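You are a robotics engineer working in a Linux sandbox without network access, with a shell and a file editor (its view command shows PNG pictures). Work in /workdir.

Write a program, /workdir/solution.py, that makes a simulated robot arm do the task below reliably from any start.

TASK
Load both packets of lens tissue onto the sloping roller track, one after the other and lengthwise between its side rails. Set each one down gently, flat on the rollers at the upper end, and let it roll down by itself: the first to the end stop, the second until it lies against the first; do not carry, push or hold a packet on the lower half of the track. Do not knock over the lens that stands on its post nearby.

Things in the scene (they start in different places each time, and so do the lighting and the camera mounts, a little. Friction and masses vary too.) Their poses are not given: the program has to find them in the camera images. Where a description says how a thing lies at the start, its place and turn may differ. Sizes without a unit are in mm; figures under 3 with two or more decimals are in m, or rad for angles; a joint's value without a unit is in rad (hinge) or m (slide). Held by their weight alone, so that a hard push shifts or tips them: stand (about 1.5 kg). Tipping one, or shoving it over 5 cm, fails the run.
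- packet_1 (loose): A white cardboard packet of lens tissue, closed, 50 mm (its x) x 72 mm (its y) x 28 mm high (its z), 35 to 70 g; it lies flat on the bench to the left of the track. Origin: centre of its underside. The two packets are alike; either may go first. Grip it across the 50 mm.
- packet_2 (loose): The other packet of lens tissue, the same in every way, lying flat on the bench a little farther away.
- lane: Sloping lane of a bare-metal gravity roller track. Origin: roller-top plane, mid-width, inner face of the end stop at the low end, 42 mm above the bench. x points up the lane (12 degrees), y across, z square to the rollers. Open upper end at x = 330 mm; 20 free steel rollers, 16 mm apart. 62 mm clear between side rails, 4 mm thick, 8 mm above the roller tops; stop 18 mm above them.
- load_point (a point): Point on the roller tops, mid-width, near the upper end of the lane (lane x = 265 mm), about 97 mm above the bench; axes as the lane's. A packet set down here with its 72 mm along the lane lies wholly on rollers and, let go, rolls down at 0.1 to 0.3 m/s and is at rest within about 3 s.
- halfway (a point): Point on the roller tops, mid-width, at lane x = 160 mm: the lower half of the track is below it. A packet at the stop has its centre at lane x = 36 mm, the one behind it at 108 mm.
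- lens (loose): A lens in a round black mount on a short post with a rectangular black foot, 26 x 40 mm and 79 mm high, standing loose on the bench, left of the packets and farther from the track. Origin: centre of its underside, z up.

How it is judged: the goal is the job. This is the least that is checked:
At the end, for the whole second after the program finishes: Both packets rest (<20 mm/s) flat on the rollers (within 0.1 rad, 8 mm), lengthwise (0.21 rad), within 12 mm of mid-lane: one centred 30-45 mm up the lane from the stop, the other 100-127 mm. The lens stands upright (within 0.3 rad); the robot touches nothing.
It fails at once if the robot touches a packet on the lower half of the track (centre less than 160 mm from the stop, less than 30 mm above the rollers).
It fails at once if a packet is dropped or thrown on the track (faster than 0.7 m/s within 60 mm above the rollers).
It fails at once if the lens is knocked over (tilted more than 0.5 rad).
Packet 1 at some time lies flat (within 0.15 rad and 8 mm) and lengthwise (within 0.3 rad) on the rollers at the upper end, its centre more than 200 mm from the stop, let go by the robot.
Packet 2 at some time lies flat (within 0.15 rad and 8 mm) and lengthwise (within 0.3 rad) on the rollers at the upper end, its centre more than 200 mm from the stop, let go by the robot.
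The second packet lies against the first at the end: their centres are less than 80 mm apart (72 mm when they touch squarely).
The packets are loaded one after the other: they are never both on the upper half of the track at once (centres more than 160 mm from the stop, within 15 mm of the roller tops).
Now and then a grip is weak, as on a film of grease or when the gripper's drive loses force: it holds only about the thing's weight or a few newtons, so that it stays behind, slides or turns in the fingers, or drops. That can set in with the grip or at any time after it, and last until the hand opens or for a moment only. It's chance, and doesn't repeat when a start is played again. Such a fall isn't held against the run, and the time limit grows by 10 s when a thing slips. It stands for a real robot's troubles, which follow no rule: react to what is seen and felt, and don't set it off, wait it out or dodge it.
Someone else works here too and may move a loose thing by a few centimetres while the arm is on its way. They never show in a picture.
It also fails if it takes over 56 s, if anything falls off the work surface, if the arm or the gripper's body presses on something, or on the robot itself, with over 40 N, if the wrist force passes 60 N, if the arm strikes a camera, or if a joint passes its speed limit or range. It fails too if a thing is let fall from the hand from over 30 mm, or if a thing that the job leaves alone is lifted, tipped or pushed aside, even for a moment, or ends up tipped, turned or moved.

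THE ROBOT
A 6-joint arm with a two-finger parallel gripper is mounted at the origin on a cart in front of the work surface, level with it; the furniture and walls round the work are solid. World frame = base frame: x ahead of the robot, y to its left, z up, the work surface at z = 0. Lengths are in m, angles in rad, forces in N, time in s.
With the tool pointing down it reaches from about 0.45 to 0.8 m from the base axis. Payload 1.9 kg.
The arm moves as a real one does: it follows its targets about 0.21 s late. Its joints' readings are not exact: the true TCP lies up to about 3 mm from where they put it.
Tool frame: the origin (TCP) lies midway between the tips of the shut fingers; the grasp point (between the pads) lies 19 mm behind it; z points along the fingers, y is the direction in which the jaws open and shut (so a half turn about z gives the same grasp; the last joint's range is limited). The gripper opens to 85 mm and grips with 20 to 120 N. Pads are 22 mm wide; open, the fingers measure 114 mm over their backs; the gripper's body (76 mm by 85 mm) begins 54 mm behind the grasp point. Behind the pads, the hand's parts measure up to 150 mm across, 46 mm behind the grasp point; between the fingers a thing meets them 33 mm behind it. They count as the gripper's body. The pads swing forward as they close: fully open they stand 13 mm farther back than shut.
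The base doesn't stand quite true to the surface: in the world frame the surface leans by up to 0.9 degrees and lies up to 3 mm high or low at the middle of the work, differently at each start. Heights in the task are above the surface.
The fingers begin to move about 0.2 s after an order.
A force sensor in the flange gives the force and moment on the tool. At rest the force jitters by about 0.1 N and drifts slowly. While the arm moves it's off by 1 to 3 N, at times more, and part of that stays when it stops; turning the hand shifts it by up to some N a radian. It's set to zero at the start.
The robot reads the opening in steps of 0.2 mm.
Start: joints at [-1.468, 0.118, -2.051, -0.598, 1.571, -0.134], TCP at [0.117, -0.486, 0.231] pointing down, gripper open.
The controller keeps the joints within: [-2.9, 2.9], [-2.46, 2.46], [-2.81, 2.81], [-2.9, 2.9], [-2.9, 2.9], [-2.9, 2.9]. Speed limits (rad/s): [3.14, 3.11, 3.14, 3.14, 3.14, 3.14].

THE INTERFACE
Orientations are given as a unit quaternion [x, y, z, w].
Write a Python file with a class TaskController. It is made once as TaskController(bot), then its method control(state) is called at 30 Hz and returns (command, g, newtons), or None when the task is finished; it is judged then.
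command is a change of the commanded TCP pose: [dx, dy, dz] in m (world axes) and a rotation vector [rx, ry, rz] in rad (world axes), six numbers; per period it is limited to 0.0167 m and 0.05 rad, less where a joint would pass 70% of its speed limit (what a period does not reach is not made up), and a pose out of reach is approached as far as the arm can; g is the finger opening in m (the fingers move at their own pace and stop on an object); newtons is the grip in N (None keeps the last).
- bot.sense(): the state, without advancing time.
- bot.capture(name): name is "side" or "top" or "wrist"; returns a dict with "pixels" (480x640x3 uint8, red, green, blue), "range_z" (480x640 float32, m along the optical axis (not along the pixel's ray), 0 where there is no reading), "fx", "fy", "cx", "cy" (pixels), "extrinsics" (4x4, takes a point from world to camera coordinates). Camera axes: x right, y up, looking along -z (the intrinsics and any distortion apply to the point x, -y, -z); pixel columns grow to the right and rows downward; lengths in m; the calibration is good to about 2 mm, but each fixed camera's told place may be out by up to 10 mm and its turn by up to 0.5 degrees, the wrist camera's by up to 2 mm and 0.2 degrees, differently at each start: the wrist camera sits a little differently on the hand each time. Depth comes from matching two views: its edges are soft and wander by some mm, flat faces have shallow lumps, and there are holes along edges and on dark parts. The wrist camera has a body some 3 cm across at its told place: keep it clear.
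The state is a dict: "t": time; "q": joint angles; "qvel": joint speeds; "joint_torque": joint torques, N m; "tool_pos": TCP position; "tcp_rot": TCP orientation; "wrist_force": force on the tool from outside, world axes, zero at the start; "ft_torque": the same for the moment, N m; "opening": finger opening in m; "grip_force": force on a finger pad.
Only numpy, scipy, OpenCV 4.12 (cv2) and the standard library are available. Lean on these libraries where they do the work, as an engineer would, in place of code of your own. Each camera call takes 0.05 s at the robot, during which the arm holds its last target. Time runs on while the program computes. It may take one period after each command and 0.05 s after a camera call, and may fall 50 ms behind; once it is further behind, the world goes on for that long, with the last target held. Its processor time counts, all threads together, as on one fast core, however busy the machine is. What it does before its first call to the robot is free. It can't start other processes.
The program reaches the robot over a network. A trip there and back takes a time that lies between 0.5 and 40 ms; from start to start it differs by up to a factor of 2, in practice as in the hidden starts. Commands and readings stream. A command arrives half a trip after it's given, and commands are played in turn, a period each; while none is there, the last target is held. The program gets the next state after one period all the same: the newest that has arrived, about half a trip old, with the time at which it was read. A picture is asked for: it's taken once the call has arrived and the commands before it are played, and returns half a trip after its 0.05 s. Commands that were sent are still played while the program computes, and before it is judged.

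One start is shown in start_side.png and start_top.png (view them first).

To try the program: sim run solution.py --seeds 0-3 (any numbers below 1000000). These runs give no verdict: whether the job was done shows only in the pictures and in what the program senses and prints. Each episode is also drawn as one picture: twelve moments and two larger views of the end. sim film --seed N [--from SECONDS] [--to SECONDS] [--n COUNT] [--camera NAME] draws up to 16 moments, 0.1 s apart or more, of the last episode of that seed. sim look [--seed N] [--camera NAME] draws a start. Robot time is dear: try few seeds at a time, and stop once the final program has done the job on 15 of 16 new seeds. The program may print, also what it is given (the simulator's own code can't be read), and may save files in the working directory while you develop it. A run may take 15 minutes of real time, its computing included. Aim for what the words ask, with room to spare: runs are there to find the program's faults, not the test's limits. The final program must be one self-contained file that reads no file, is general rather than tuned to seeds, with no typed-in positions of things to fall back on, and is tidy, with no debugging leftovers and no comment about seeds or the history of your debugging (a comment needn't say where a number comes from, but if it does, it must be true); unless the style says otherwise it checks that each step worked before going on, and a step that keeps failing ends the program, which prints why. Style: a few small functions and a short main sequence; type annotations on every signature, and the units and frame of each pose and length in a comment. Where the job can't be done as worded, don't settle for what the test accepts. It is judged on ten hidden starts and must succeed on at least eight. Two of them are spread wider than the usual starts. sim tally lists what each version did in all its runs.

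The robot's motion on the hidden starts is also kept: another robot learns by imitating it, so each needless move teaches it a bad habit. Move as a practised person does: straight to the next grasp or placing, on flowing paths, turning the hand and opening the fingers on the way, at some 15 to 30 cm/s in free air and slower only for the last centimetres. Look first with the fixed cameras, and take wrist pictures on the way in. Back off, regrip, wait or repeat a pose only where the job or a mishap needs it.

View /workdir/start_side.png

View /workdir/start_top.png

```bash
cd /workdir; ls -la; sim --help; which sim; nproc; python3 -c "import numpy, scipy, cv2; print(numpy.__version__, scipy.__version__, cv2.__version__)"; python3 -c "import matplotlib; print('mpl')"
```

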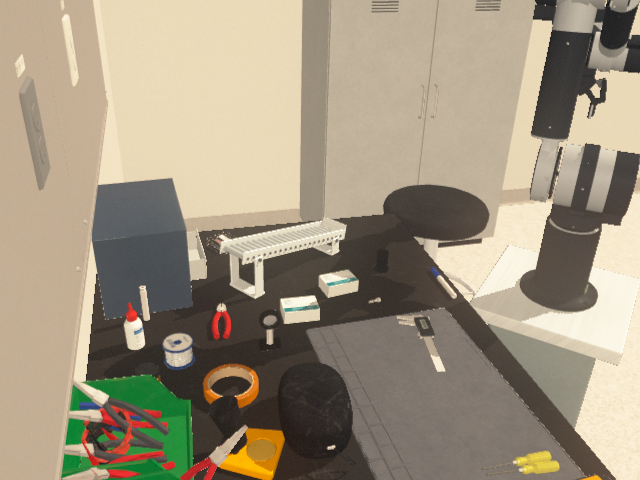

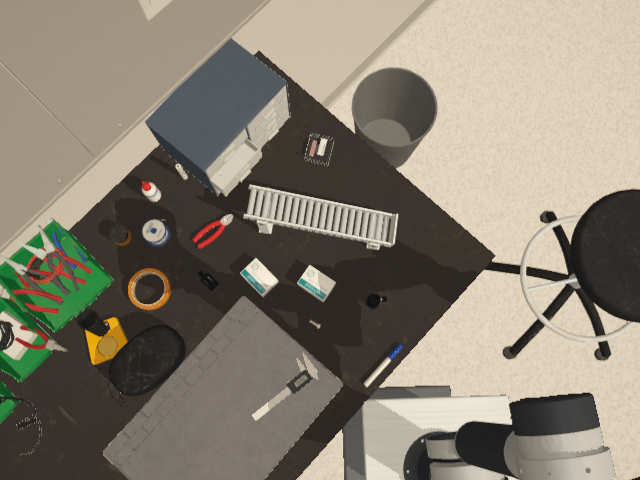

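```text
total 808
drwxr-xr-x  3 agent agent   4096 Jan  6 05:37 .
drwxr-xr-x 23 root  root    4096 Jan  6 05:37 ..
drwxr-xr-x  2 agent agent   4096 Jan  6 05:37 pics
-rw-r--r--  1 agent agent 428116 Jan  1  1970 start_side.png
-rw-r--r--  1 agent agent 382955 Jan  1  1970 start_top.png
usage: sim [-h] {run,look,film,tally} ...

positional arguments:
  {run,look,film,tally}

options:
  -h, --help            show this help message and exit
/bin/sim
4
2.3.5 1.16.1 4.12.0
Traceback (most recent call last):
  File "<string>", line 1, in <module>
    import matplotlib; print('mpl')
    ^^^^^^^^^^^^^^^^^
ModuleNotFoundError: No module named 'matplotlib'
```

```bash
cd /workdir; for c in run look film tally; do sim $c --help; done; ls pics; for s in 1 2 3; do sim look --seed $s; done
```

```text
usage: sim run [-h] [--seeds SEEDS] [--film] program

positional arguments:
  program

options:
  -h, --help     show this help message and exit
  --seeds SEEDS
  --film
usage: sim look [-h] [--seed SEED] [--camera CAMERA]

options:
  -h, --help       show this help message and exit
  --seed SEED
  --camera CAMERA
usage: sim film [-h] [--seed SEED] [--from START] [--to STOP] [--n N]
                [--camera CAMERA]

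options:
  -h, --help       show this help message and exit
  --seed SEED
  --from START
  --to STOP
  --n N
  --camera CAMERA
usage: sim tally [-h] [program]

positional arguments:
  program

options:
  -h, --help  show this help message and exit
picture: /workdir/pics/look_1.png
picture: /workdir/pics/look_2.png
picture: /workdir/pics/look_3.png
```

View /workdir/pics/look_1.png

View /workdir/pics/look_2.png

View /workdir/pics/look_3.png

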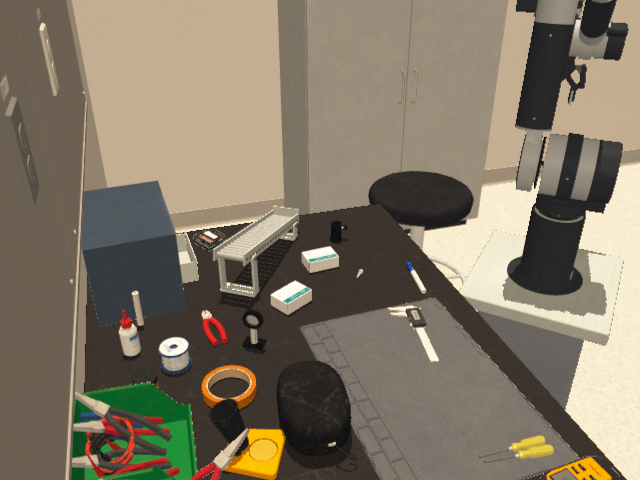

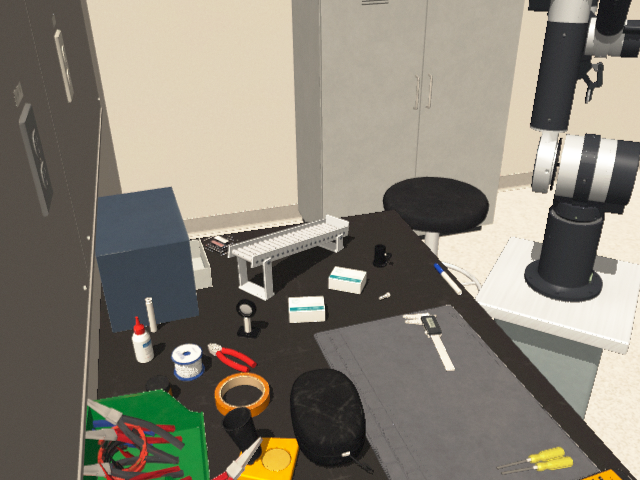

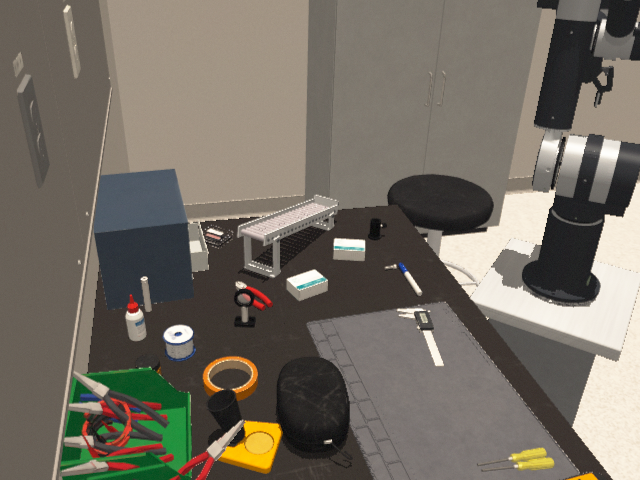

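```bash
cd /workdir; mkdir -p dev data; cat > dev/probe.py <<'E'
import numpy as np, pickle, time, os
class TaskController:
    def __init__(s, bot):
        s.bot=bot
    def control(s, st):
        d={n:s.bot.capture(n) for n in ("side","top","wrist")}
        d['state']=st
        k=len([f for f in os.listdir('/workdir/data') if f.startswith('start')])
        pickle.dump(d,open(f'/workdir/data/start{k}_{os.getpid()}.pkl','wb'))
        print(k,os.getpid(),st)
        for n in ("side","top","wrist"):
            print(n,{k:v for k,v in d[n].items() if k not in('pixels','range_z')}); print(np.linalg.inv(d[n]['extrinsics']).round(4))
        return None
E
time sim run dev/probe.py --seeds 0-0; ls data pics
```

```text
seed 0: ran (1.5 s)
  peaks (forces smoothed over 0.04 s; joint_speed as a share of its limit): {'wrist_N': 0.02, 'joint_speed': 0.0}
  printed:
    0 922 {'t': 0.0, 'q': array([-1.46801078,  0.11819606, -2.05136572, -0.59755539,  1.57079956,
           -0.13403363]), 'qvel': array([ 0.001168  , -0.00068669, -0.00309607, -0.00195241, -0.00221617,
           -0.00023175]), 'joint_torque': array([-5.78411996e-03, -2.50234463e+01,  1.52432211e+01, -4.45609998e+00,
           -9.76526146e-03,  2.34448117e-02]), 'tool_pos': array([ 0.11728468, -0.48579622,  0.2307951 ]), 'tcp_rot': array([ 7.85688015e-01, -6.18622645e-01, -4.19926802e-04, -4.35577511e-04]), 'wrist_force': array([0., 0., 0.]), 'ft_torque': array([-4.37935637e-05, -6.16189432e-04,  3.72739396e-04]), 'grip_force': 0.0, 'opening': 0.0855}
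    side {'fx': 619.0465955655847, 'fy': 619.0465955655847, 'cx': 311.3543055175259, 'cy': 242.26407004103123, 'extrinsics': array([[-0.87313667, -0.48723248, -0.01539014,  0.51823409],
           [ 0.22790251, -0.43591011,  0.87065655, -0.07463409],
           [-0.43092087,  0.75669471,  0.49165061, -1.34779773],
           [ 0.        ,  0.        ,  0.        ,  1.        ]])}
    [[-0.8731  0.2279 -0.4309 -0.1113]
     [-0.4872 -0.4359  0.7567  1.2398]
     [-0.0154  0.8707  0.4917  0.7356]
     [ 0.      0.      0.      1.    ]]
    top {'fx': 621.6444182507149, 'fy': 621.6444182507149, 'cx': 316.5500891223164, 'cy': 242.91530723875272, 'extrinsics': array([[-0.00721853, -0.99994522, -0.00757955,  0.26242394],
           [ 0.97832707, -0.00863066,  0.20688561, -0.49072475],
           [-0.20693969, -0.00592187,  0.97833578, -1.29981523],
           [ 0.        ,  0.        ,  0.        ,  1.        ]])}
    [[-0.0072  0.9783 -0.2069  0.213 ]
     [-0.9999 -0.0086 -0.0059  0.2505]
     [-0.0076  0.2069  0.9783  1.3752]
     [ 0.      0.      0.      1.    ]]
    wrist {'fx': 471.15250284463184, 'fy': 471.15250284463184, 'cx': 320.28287943693124, 'cy': 236.92409007485588, 'extrinsics': array([[-9.72054611e-01, -2.34751098e-01, -1.32464603e-03,
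            -8.69315935e-05],
           [ 2.23512217e-01, -9.23762019e-01, -3.10975919e-01,
            -4.35111890e-01],
           [ 7.17782806e-02, -3.02581650e-01,  9.50416868e-01,
            -5.35168523e-01],
           [ 0.00000000e+00,  0.00000000e+00,  0.00000000e+00,
             1.00000000e+00]])}
    [[-0.9721  0.2235  0.0718  0.1356]
     [-0.2348 -0.9238 -0.3026 -0.5639]
     [-0.0013 -0.311   0.9504  0.3733]
     [ 0.      0.      0.      1.    ]]
1 run
data:
start0_922.pkl

pics:
look_1.png
look_2.png
look_3.png

real	0m5.653s
user	0m0.026s
sys	0m0.005s
```

```bash
cd /workdir; rm data/*; sed -i 's/^        print.*//; s/^        for n in.*//; s/^            print.*//; s/start{k}_{os.getpid()}/start{k}/' dev/probe.py; for s in 0 1 2 3 4 5 6 7 8 9 10 11; do sim run dev/probe.py --seeds $s >/dev/null; done; ls data
cat > dev/view.py <<'E'
import numpy as np, cv2, pickle, sys
def cloud(c):
    z=c['range_z']; v,u=np.mgrid[:480,:640]
    p=np.stack([(u-c['cx'])/c['fx']*z,-(v-c['cy'])/c['fy']*z,-z],-1)
    T=np.linalg.inv(c['extrinsics'])
    return p@T[:3,:3].T+T[:3,3]
def hm(c,lo=-0.01,hi=0.13):
    P=cloud(c); h=np.clip((P[...,2]-lo)/(hi-lo),0,1)
    im=cv2.applyColorMap((h*255).astype(np.uint8),cv2.COLORMAP_TURBO); im[c['range_z']==0]=0
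    return im
if __name__=='__main__':
    d=pickle.load(open('data/start0.pkl','rb'))
    a=d['top'];b=d['side']
    r1=np.hstack([a['pixels'][140:340,180:440,::-1],hm(a)[140:340,180:440]])
    r2=np.hstack([b['pixels'][170:370,180:440,::-1],hm(b)[170:370,180:440]])
    cv2.imwrite('pics/v.png',cv2.resize(np.vstack([r1,r2]),None,fx=3,fy=3,interpolation=cv2.INTER_NEAREST))
    cv2.imwrite('pics/w.png',np.hstack([d['wrist']['pixels'][...,::-1],hm(d['wrist'],-.8,.4)]))
E
python3 dev/view.py
```

View /workdir/pics/v.png

View /workdir/pics/w.png

```text
start0.pkl
start1.pkl
start10.pkl
start11.pkl
start2.pkl
start3.pkl
start4.pkl
start5.pkl
start6.pkl
start7.pkl
start8.pkl
start9.pkl
```

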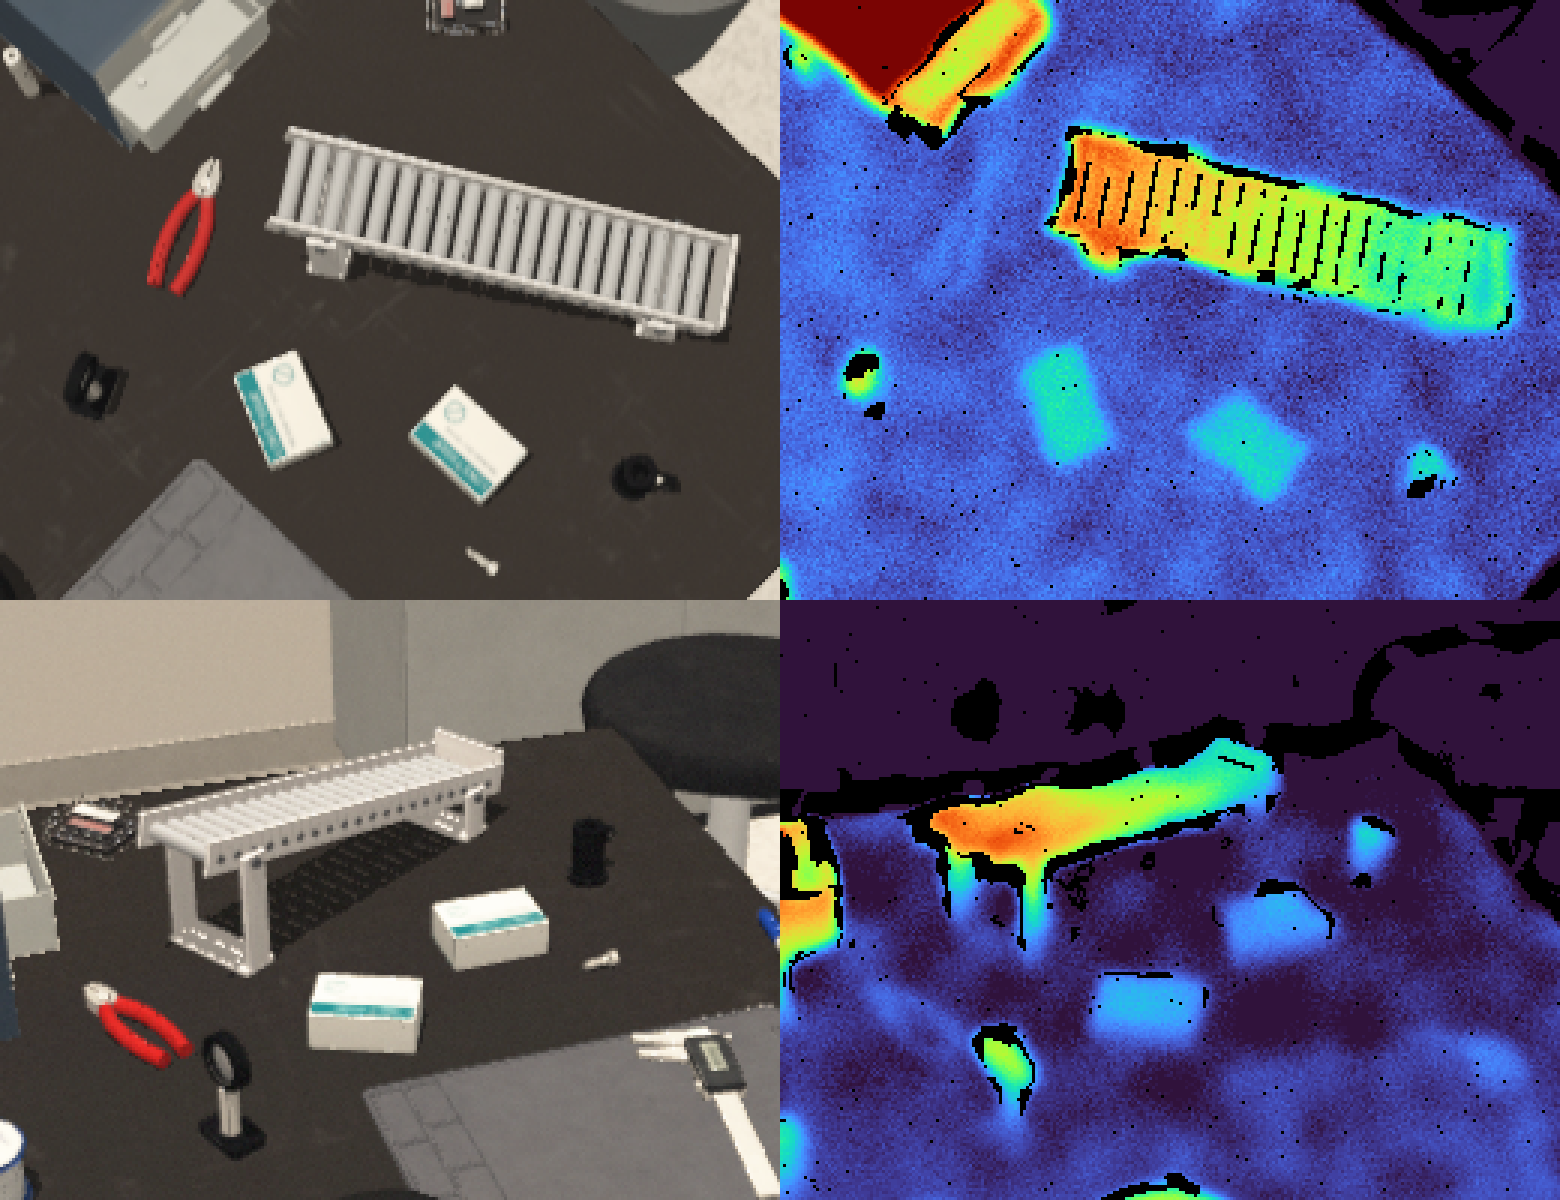

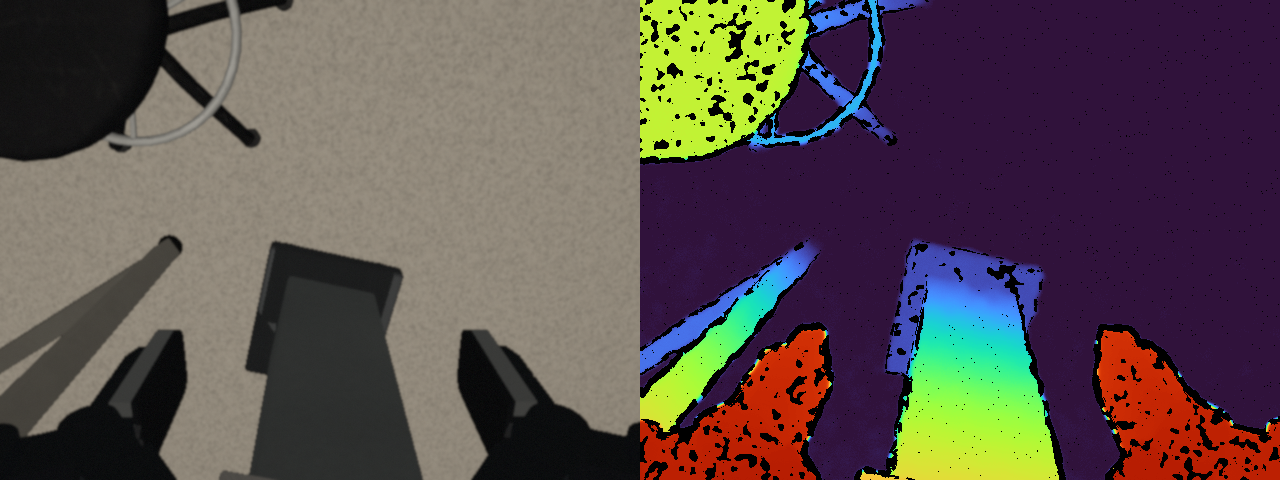

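```bash
cd /workdir; cat > dev/ortho.py <<'E'
import numpy as np, cv2, pickle, sys
sys.path.insert(0,'dev'); from view import *
ims=[]
for k in range(12):
    d=pickle.load(open(f'data/start{k}.pkl','rb')); c=d['top']
    P=cloud(c); ok=(c['range_z']>0)&(P[...,2]>-0.03)&(P[...,2]<0.3)
    p=P[ok]; col=c['pixels'][ok][:,::-1]; o=np.argsort(p[:,2]); p=p[o]; col=col[o]
    im=np.zeros((260,260,3),np.uint8); s=0.0028
    r=((0.95-p[:,0])/s).astype(int); cc=((0.65-p[:,1])/s).astype(int); m=(r>=0)&(r<260)&(cc>=0)&(cc<260)
    im[r[m],cc[m]]=col[m]
    im=cv2.resize(im,(480,480),interpolation=cv2.INTER_NEAREST); s=s*260/480
    for x in np.arange(0.3,0.95,0.1): cv2.line(im,(0,int((0.95-x)/s)),(479,int((0.95-x)/s)),(0,90,0),1); cv2.putText(im,f'{x:.1f}',(0,int((0.95-x)/s)),0,.4,(0,255,255))
    for y in np.arange(0,0.65,0.1): cv2.line(im,(int((0.65-y)/s),0),(int((0.65-y)/s),479),(0,90,0),1); cv2.putText(im,f'{y:.1f}',(int((0.65-y)/s),470),0,.4,(0,255,255))
    ims.append(im)
cv2.imwrite('pics/v.png',np.vstack([np.hstack(ims[i*4:i*4+4]) for i in range(3)]))
E
python3 dev/ortho.py; sim look --seed 0 --camera wrist; sim look --seed 0 --camera foo
```

View /workdir/pics/v.png

```text
picture: /workdir/pics/look_4.png
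refused: cameras: side, top, wrist
```

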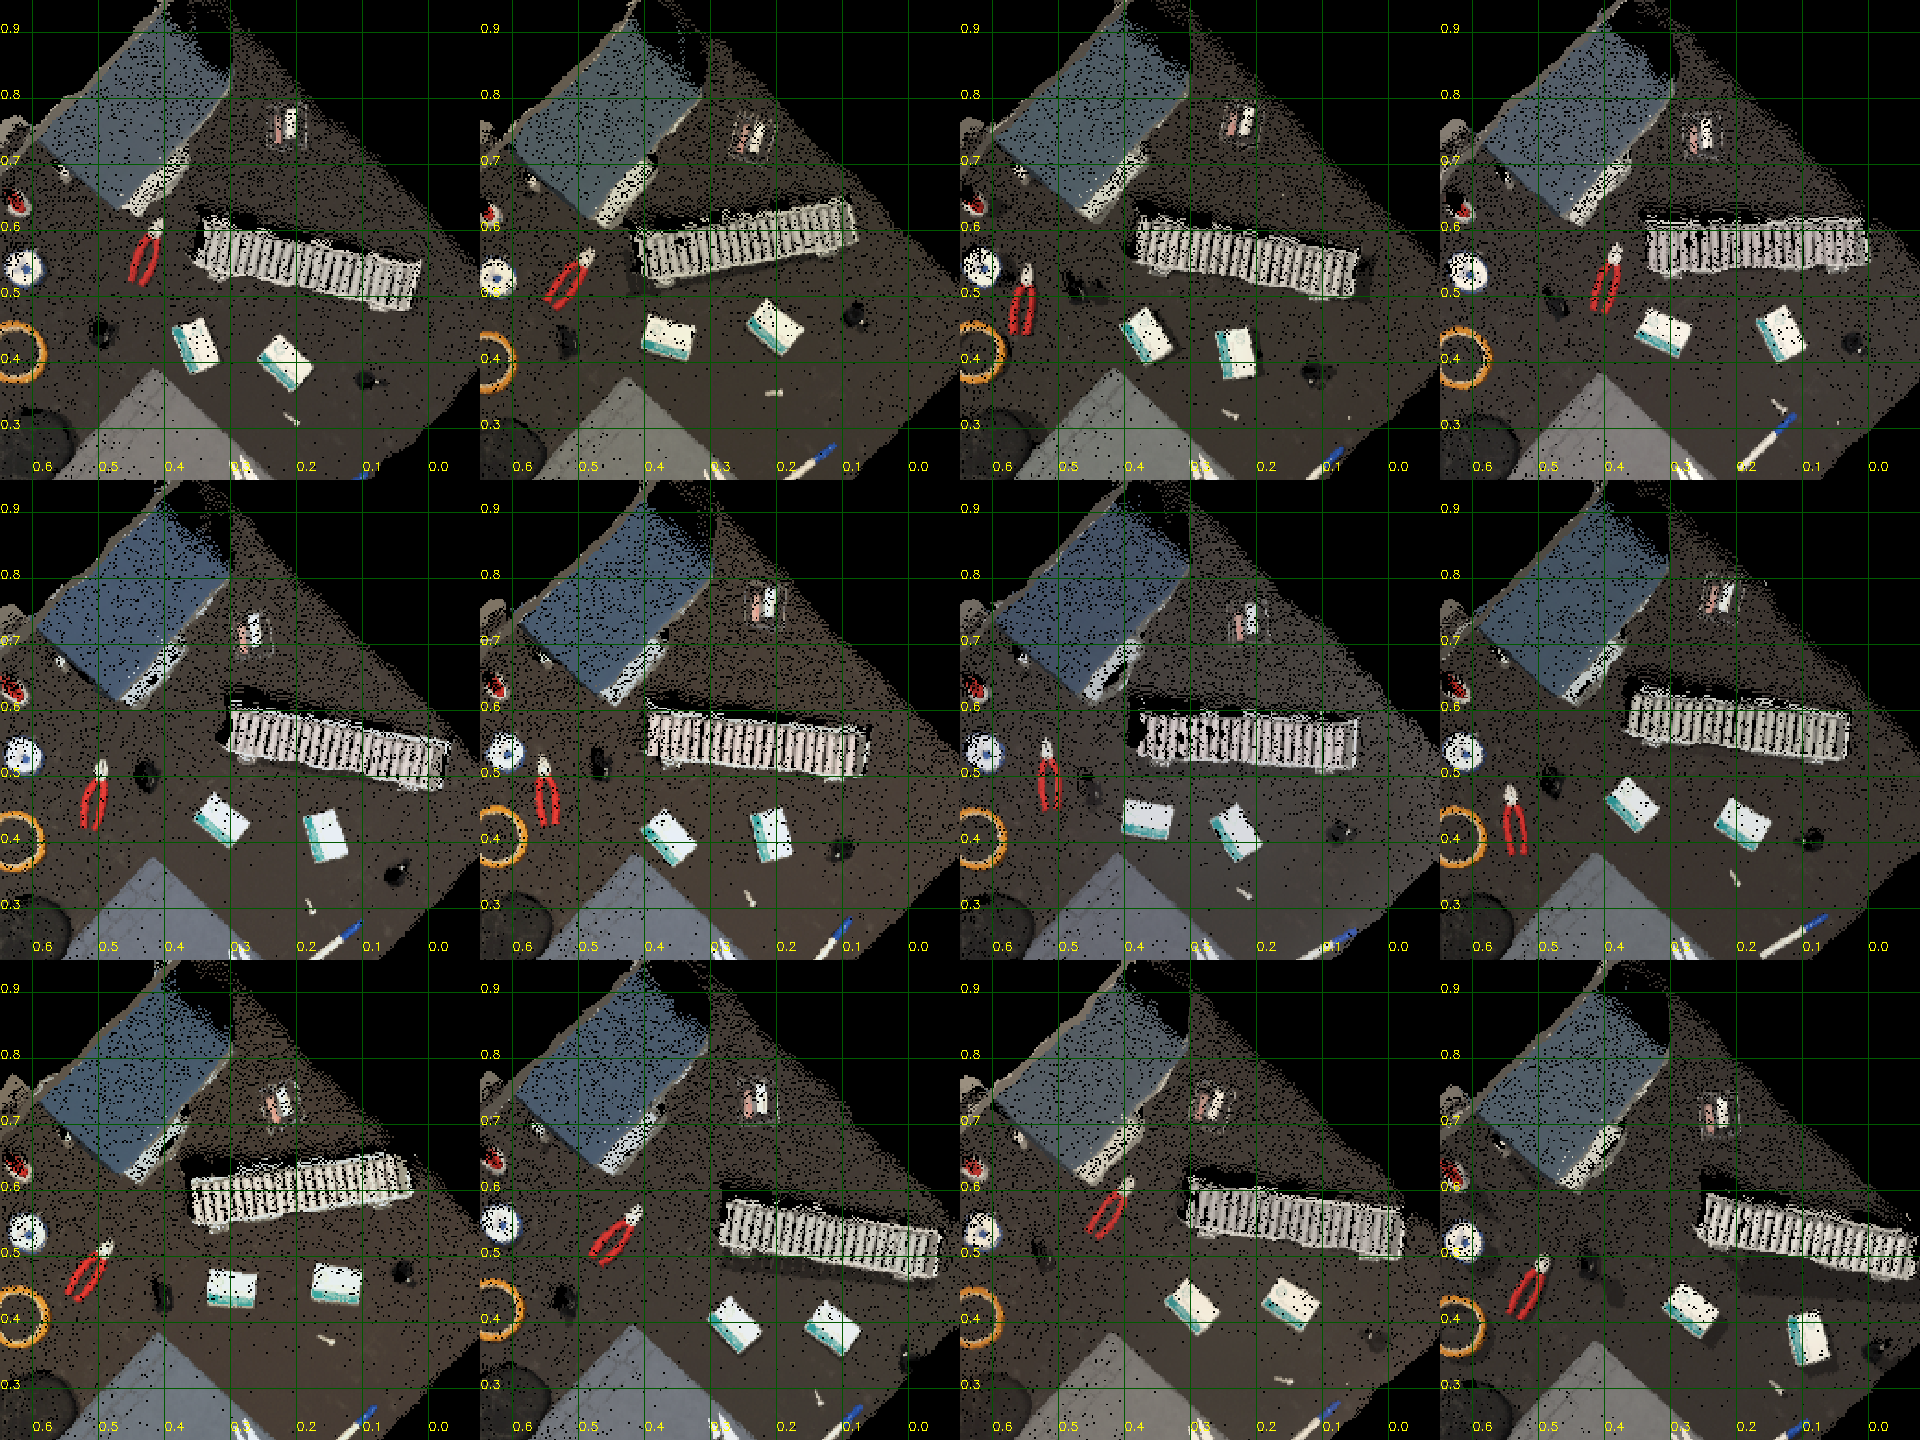

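```bash
cd /workdir; cat > dev/p0.py <<'E'
import numpy as np, cv2, pickle, sys, time
from scipy.spatial.transform import Rotation as Rot
def cloud(c):
    z=c['range_z']; v,u=np.mgrid[:480,:640].astype(np.float32)
    p=np.stack([(u-c['cx'])/c['fx']*z,-(v-c['cy'])/c['fy']*z,-z],-1)
    T=np.linalg.inv(c['extrinsics'])
    return p@T[:3,:3].T+T[:3,3]
def plane(p,tols):
    A=np.c_[p[:,:2],np.ones(len(p))]; k=np.ones(len(p),bool)
    for t in tols:
        c=np.linalg.lstsq(A[k],p[k,2],rcond=None)[0]; k=abs(A@c-p[:,2])<t
    return c
def survey(c,verbose=False):
    P=cloud(c); ok=c['range_z']>0; r=np.hypot(P[...,0],P[...,1])
    m=ok&(abs(P[...,2])<.035)&(r>.3)&(r<.85)&(P[...,0]>0.2)
    b=plane(P[m][::10],(.015,.008,.005,.005))
    h=P[...,2]-P[...,:2]@b[:2]-b[2]
    g=c['pixels'][...,1]; bg=np.median(g[m])
    br=g>bg*1.7
    out=[]
    n,l,st,_=cv2.connectedComponentsWithStats(cv2.morphologyEx((ok&(h>.05)&(h<.09)&(r<.9)).astype(np.uint8),cv2.MORPH_CLOSE,np.ones((3,3))))
    lanes=[]
    for i in range(1,n):
        if st[i,4]<600: continue
        k=(l==i)&ok&br
        if k.sum()<300: continue
        p=np.c_[P[k][:,:2],h[k]]; pl=plane(p,(.01,.006,.006))
        (cx,cy),(w,hh),a=cv2.minAreaRect(p[:,:2].astype(np.float32))
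        if verbose: print(' band',np.round([cx,cy,max(w,hh),min(w,hh),np.degrees(np.arctan(np.hypot(*pl[:2]))),np.degrees(np.arctan2(pl[1],pl[0]))],3))
        lanes.append((abs(np.hypot(*pl[:2])-.2126)+abs(min(w,hh)-.07)+abs(max(w,hh)-.19),np.array([cx,cy]),pl))
    _,cen,pl=min(lanes,key=lambda t:t[0]); u=pl[:2]/np.hypot(*pl[:2])
    for it in range(3):
        d=P[...,:2]-cen; s=d@u; t=d@[-u[1],u[0]]
        k=ok&br&(abs(t)<.06)&(abs(s)<.22)&(abs(h-P[...,:2]@pl[:2]-pl[2])<.016)
        p=P[k][:,:2]; cen=p.mean(0); e=np.linalg.eigh(np.cov(p.T))[1][:,1]; u=e*np.sign(e@u)
    s=(p-cen)@u; t=(p-cen)@[-u[1],u[0]]
    if verbose: print(' lane',cen.round(3),np.degrees(np.arctan2(u[1],u[0])).round(1),np.percentile(s,[.5,99.5]).round(3),np.percentile(t,[1,99]).round(3),'bg',bg,np.median(g[k]),'bench',b.round(4))
    n,l,st,_=cv2.connectedComponentsWithStats((ok&br&(h>.014)&(r<.9)).astype(np.uint8))
    pk=[]
    for i in range(1,n):
        if st[i,4]<200 or st[i,4]>3000: continue
        k=l==i; top=np.median(h[k]); (cx,cy),(w,hh),a=cv2.minAreaRect(P[k][:,:2].astype(np.float32))
        yaw=np.radians(a+(90 if w<hh else 0))
        if verbose: print(' blob',np.round([cx,cy,max(w,hh),min(w,hh),top,np.degrees(yaw)],3))
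        if abs(max(w,hh)-.072)<.01 and abs(min(w,hh)-.05)<.01 and abs(top-.028)<.008: pk.append((cx,cy,yaw))
    return b,cen,u,pk
if __name__=='__main__':
  for k in range(12):
    d=pickle.load(open(f'data/start{k}.pkl','rb')); print(k); survey(d['top'],True)
  for n in ('wrist','top','side'):
    P=cloud(d[n]); ok=d[n]['range_z']>0
    for nm,m in dict(cab=(P[...,0]>.68)&(P[...,0]<.8)&(P[...,1]>.42)&(P[...,1]<.5), swing=(P[...,1]<0)&(np.hypot(P[...,0],P[...,1])>.3)&(np.hypot(P[...,0],P[...,1])<.7)&(P[...,0]>.2)).items():
        if (m&ok).any(): print(n,nm,np.percentile(P[m&ok][:,2],[50,90,99]))
  P=cloud(d['wrist']); print(P[470,330],P[400,330],P[300,330],P[400,40])
E
python3 dev/p0.py
```

```text
0
 band [ 7.15000e-01  3.97000e-01  2.93000e-01  1.18000e-01  1.43140e+01
 -1.30931e+02]
 band [ 0.552  0.238  0.242  0.096 10.516 68.284]
 lane [0.544 0.184] 78.5 [-0.163  0.162] [-0.038  0.04 ] bg 56.0 184.0 bench [-0.0041  0.0132  0.0021]
 blob [5.4300e-01 6.1400e-01 5.5000e-02 5.4000e-02 3.4000e-02 9.9684e+01]
 blob [ 0.426  0.353  0.077  0.051  0.027 22.574]
 blob [3.9900e-01 2.1800e-01 7.4000e-02 5.4000e-02 2.5000e-02 4.7043e+01]
 blob [7.60000e-02 4.70000e-02 3.80000e-02 3.70000e-02 3.01000e-01 1.02488e+02]
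 blob [ 1.0900e-01 -4.0000e-02  1.1400e-01  4.2000e-02  6.5700e-01  9.7691e+01]
 blob [4.80000e-02 3.80000e-02 5.60000e-02 1.10000e-02 2.99000e-01 1.04009e+02]
1
 band [ 6.89000e-01  4.16000e-01  2.87000e-01  1.21000e-01  1.96640e+01
 -1.30673e+02]
 band [5.7600e-01 2.8000e-01 2.6300e-01 9.5000e-02 9.5310e+00 9.5634e+01]
 lane [0.585 0.244] 100.3 [-0.163  0.194] [-0.04   0.037] bg 55.0 174.0 bench [-0.015   0.0083 -0.0034]
 blob [5.30000e-01 6.24000e-01 6.00000e-02 5.70000e-02 3.70000e-02 1.71433e+02]
 blob [4.5300e-01 2.0400e-01 7.2000e-02 5.6000e-02 3.0000e-02 5.1294e+01]
 blob [4.3800e-01 3.6500e-01 7.2000e-02 5.4000e-02 2.4000e-02 7.8817e+01]
 blob [6.3000e-02 5.6000e-02 3.5000e-02 3.4000e-02 2.9800e-01 1.0447e+02]
 blob [ 8.6000e-02 -6.4000e-02  1.8600e-01  5.7000e-02  6.5900e-01  7.9423e+01]
 blob [8.000e-02 1.600e-02 4.700e-02 9.000e-03 5.480e-01 9.973e+00]
 blob [2.40000e-02 2.50000e-02 9.40000e-02 3.80000e-02 3.12000e-01 1.01408e+02]
2
 band [ 7.19000e-01  3.82000e-01  2.50000e-01  5.30000e-02  2.50030e+01
 -1.30878e+02]
 band [5.67000e-01 2.44000e-01 2.83000e-01 9.20000e-02 1.09890e+01 1.01967e+02]
 lane [0.56 0.22] 79.3 [-0.166  0.216] [-0.045  0.04 ] bg 54.0 178.0 bench [0.0034 0.0176 0.0006]
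 blob [ 0.542  0.616  0.055  0.055  0.032 17.386]
 blob [4.3800e-01 3.6800e-01 7.6000e-02 5.0000e-02 2.4000e-02 3.3649e+01]
 blob [ 0.414  0.232  0.075  0.051  0.023 11.447]
 blob [7.8000e-02 4.6000e-02 4.3000e-02 3.4000e-02 3.0800e-01 9.7705e+01]
 blob [3.8000e-02 1.2000e-02 1.0800e-01 3.9000e-02 3.2000e-01 9.4833e+01]
3
 band [ 6.96000e-01  3.93000e-01  2.87000e-01  1.13000e-01  2.81100e+01
 -1.31554e+02]
 band [5.73000e-01 2.00000e-01 2.86000e-01 9.30000e-02 9.54600e+00 1.08303e+02]
 lane [0.577 0.169] 92.0 [-0.166  0.164] [-0.04   0.037] bg 57.0 174.0 bench [ 0.0108  0.0002 -0.0062]
 blob [5.3600e-01 6.0600e-01 5.7000e-02 5.6000e-02 3.4000e-02 8.7932e+01]
 blob [4.4600e-01 3.1200e-01 7.5000e-02 5.3000e-02 2.5000e-02 6.6655e+01]
 blob [ 0.443  0.135  0.074  0.052  0.028 26.612]
 blob [2.90000e-01 7.05000e-01 7.50000e-02 7.20000e-02 1.80000e-02 1.22152e+02]
 blob [7.100e-02 3.900e-02 3.900e-02 3.200e-02 3.140e-01 9.749e+01]
 blob [3.4000e-02 3.0000e-03 1.0900e-01 3.4000e-02 3.2400e-01 9.2416e+01]
4
 band [ 7.06000e-01  3.85000e-01  2.45000e-01  4.90000e-02  2.11340e+01
 -1.32424e+02]
 band [ 0.55   0.175  0.276  0.093  9.265 77.969]
 lane [0.545 0.143] 79.4 [-0.164  0.161] [-0.038  0.038] bg 62.0 194.0 bench [-0.0164 -0.001   0.0043]
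 blob [7.10000e-01 3.82000e-01 2.59000e-01 4.90000e-02 8.80000e-02 1.42569e+02]
 blob [5.3400e-01 6.1600e-01 5.5000e-02 5.4000e-02 3.7000e-02 7.9219e+01]
 blob [4.3300e-01 3.1500e-01 7.4000e-02 5.2000e-02 2.5000e-02 5.1104e+01]
 blob [ 0.411  0.158  0.075  0.051  0.026 14.507]
 blob [ 9.9000e-02 -2.6000e-02  9.6000e-02  3.4000e-02  6.5100e-01  8.7481e+01]
 blob [ 0.063  0.05   0.035  0.027  0.297 12.099]
5
 band [ 7.12000e-01  3.72000e-01  2.60000e-01  4.60000e-02  2.55490e+01
 -1.35876e+02]
 band [ 0.547  0.253  0.303  0.09   8.801 88.035]
 lane [0.549 0.233] 83.2 [-0.168  0.214] [-0.045  0.038] bg 63.0 199.0 bench [-0.0023  0.0156 -0.0067]
 blob [7.14000e-01 3.71000e-01 2.57000e-01 4.60000e-02 8.80000e-02 1.36731e+02]
 blob [5.39000e-01 6.11000e-01 5.80000e-02 5.10000e-02 3.50000e-02 1.51139e+02]
 blob [ 0.412  0.209  0.073  0.05   0.025 12.583]
 blob [4.0700e-01 3.6400e-01 7.5000e-02 5.1000e-02 2.7000e-02 4.2784e+01]
 blob [0.069 0.046 0.03  0.027 0.303 8.204]
 blob [3.1000e-02 1.2000e-02 1.0100e-01 3.5000e-02 3.2000e-01 9.1913e+01]
6
 band [ 7.1300e-01  3.8100e-01  2.4800e-01  5.5000e-02  1.9175e+01 -1.3707e+02]
 band [5.58000e-01 2.33000e-01 2.98000e-01 8.70000e-02 9.16800e+00 1.00963e+02]
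 lane [0.554 0.207] 87.0 [-0.157  0.169] [-0.04   0.038] bg 64.0 185.0 bench [-0.014   0.0028  0.0048]
 blob [6.66000e-01 4.19000e-01 1.22000e-01 5.00000e-02 7.30000e-02 1.41377e+02]
 blob [5.6000e-01 3.1300e-01 1.4200e-01 8.3000e-02 7.8000e-02 9.1812e+01]
 blob [5.5300e-01 1.3800e-01 1.7900e-01 8.7000e-02 5.0000e-02 8.5936e+01]
 blob [5.36000e-01 6.14000e-01 5.50000e-02 5.20000e-02 3.40000e-02 1.74558e+02]
 blob [4.3500e-01 3.6700e-01 7.4000e-02 5.3000e-02 2.6000e-02 8.0304e+01]
 blob [4.1600e-01 2.3200e-01 7.2000e-02 5.1000e-02 2.6000e-02 2.9954e+01]
 blob [7.0000e-02 4.3000e-02 3.6000e-02 3.1000e-02 3.0000e-01 9.7186e+01]
 blob [ 7.8000e-02 -1.3400e-01  3.0100e-01  6.1000e-02  6.5900e-01  7.8721e+01]
 blob [3.5000e-02 1.4000e-02 9.0000e-02 3.0000e-02 3.1200e-01 9.7206e+01]
7
 band [ 7.00000e-01  4.02000e-01  2.86000e-01  1.21000e-01  1.39010e+01
 -1.31878e+02]
 band [ 0.574  0.225  0.288  0.094  9.522 91.068]
 lane [0.578 0.202] 82.3 [-0.168  0.216] [-0.045  0.041] bg 52.0 174.0 bench [ 0.0106  0.0147 -0.0019]
 blob [5.3800e-01 6.1400e-01 5.6000e-02 5.5000e-02 3.3000e-02 9.3443e+01]
 blob [4.5900e-01 3.6000e-01 7.1000e-02 5.2000e-02 2.6000e-02 4.4668e+01]
 blob [4.2700e-01 1.9100e-01 7.3000e-02 5.5000e-02 2.7000e-02 5.5595e+01]
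 blob [7.20000e-02 4.60000e-02 3.30000e-02 3.30000e-02 3.05000e-01 1.02173e+02]
 blob [3.5000e-02 1.4000e-02 9.2000e-02 2.7000e-02 3.2000e-01 9.4399e+01]
8
 band [ 7.02000e-01  3.97000e-01  2.90000e-01  1.21000e-01  1.69790e+01
 -1.33539e+02]
 band [6.0300e-01 2.2100e-01 2.8400e-01 8.7000e-02 9.6690e+00 9.0447e+01]
 lane [0.601 0.196] 96.8 [-0.166  0.162] [-0.04   0.038] bg 61.0 204.5 bench [-0.0084  0.0011  0.0071]
 blob [7.1600e-01 3.6900e-01 2.6700e-01 5.6000e-02 8.5000e-02 1.3813e+02]
 blob [5.3700e-01 6.0900e-01 5.8000e-02 5.8000e-02 3.4000e-02 9.2335e+01]
 blob [4.5600e-01 1.4100e-01 7.2000e-02 5.3000e-02 2.3000e-02 8.3386e+01]
 blob [4.5100e-01 2.9900e-01 7.2000e-02 5.4000e-02 2.5000e-02 8.4884e+01]
 blob [7.0000e-02 4.2000e-02 3.8000e-02 3.5000e-02 3.0400e-01 9.9651e+01]
 blob [3.1000e-02 9.0000e-03 1.0800e-01 3.9000e-02 3.1500e-01 9.7762e+01]
9
 band [ 7.05000e-01  4.10000e-01  2.88000e-01  1.18000e-01  1.43950e+01
 -1.32186e+02]
 band [5.350e-01 1.480e-01 2.780e-01 8.900e-02 9.886e+00 9.256e+01]
 lane [0.526 0.117] 81.0 [-0.161  0.164] [-0.038  0.037] bg 60.0 189.0 bench [-0.0123 -0.0036  0.0058]
 blob [7.29000e-01 3.81000e-01 2.59000e-01 5.30000e-02 8.70000e-02 1.38909e+02]
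 blob [ 0.55   0.62   0.061  0.052  0.032 27.044]
 blob [3.9800e-01 2.6300e-01 7.5000e-02 5.1000e-02 2.4000e-02 4.5484e+01]
 blob [3.9100e-01 1.1500e-01 7.5000e-02 5.1000e-02 2.5000e-02 5.5056e+01]
 blob [ 0.08   0.053  0.032  0.031  0.302 10.551]
 blob [ 9.8000e-02 -1.5200e-01  3.5100e-01  4.2000e-02  6.5400e-01  8.2412e+01]
 blob [5.20000e-02 3.90000e-02 5.50000e-02 1.30000e-02 2.89000e-01 1.08642e+02]
10
 band [ 7.09000e-01  3.83000e-01  2.49000e-01  5.00000e-02  1.75550e+01
 -1.33736e+02]
 band [ 0.561  0.184  0.263  0.089  9.512 68.939]
 lane [0.555 0.14 ] 81.7 [-0.161  0.164] [-0.038  0.038] bg 61.0 172.0 bench [-0.0152  0.0162  0.0007]
 blob [5.4300e-01 6.1600e-01 5.2000e-02 5.1000e-02 3.5000e-02 8.1778e+01]
 blob [4.2800e-01 1.4900e-01 7.4000e-02 5.4000e-02 2.6000e-02 5.5982e+01]
 blob [4.240e-01 2.980e-01 7.600e-02 5.200e-02 2.500e-02 4.581e+01]
 blob [6.90000e-02 4.90000e-02 3.50000e-02 3.20000e-02 2.97000e-01 1.01795e+02]
 blob [3.1000e-02 1.6000e-02 1.0400e-01 3.7000e-02 3.1100e-01 9.5437e+01]
11
 band [ 6.91000e-01  3.99000e-01  2.89000e-01  1.26000e-01  2.39920e+01
 -1.30633e+02]
 band [ 0.536  0.114  0.295  0.086  8.706 79.042]
 lane [0.529 0.091] 78.3 [-0.161  0.162] [-0.038  0.037] bg 52.0 182.0 bench [-0.0011 -0.0032 -0.006 ]
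 blob [5.2300e-01 6.1200e-01 6.0000e-02 5.5000e-02 3.5000e-02 4.6825e+01]
 blob [4.1900e-01 2.7000e-01 7.7000e-02 5.4000e-02 2.7000e-02 5.1444e+01]
 blob [ 0.376  0.093  0.077  0.054  0.025 11.857]
 blob [2.6700e-01 7.0800e-01 7.9000e-02 5.9000e-02 1.6000e-02 1.2466e+02]
 blob [ 9.5000e-02 -3.7000e-02  1.0300e-01  3.8000e-02  6.6100e-01  9.7569e+01]
 blob [0.053 0.045 0.045 0.041 0.311 2.84 ]
wrist cab [-0.77187819 -0.77187819 -0.77187819]
wrist swing [-0.79205863 -0.13641016 -0.1179377 ]
top cab [0.1696706  0.1731021  0.17587788]
top swing [-0.76547756 -0.00409071  0.04041664]
side cab [0.18453917 0.1867741  0.18835475]
side swing [-0.12737189  0.023594    0.05500628]
[ 0.01637107 -0.11936487 -0.09588296] [ 0.01443759 -0.12176146 -0.23016395] [ 0.00753021 -0.12066696 -0.58255352] [ 0.39821206 -0.09756478 -0.14198862]
```

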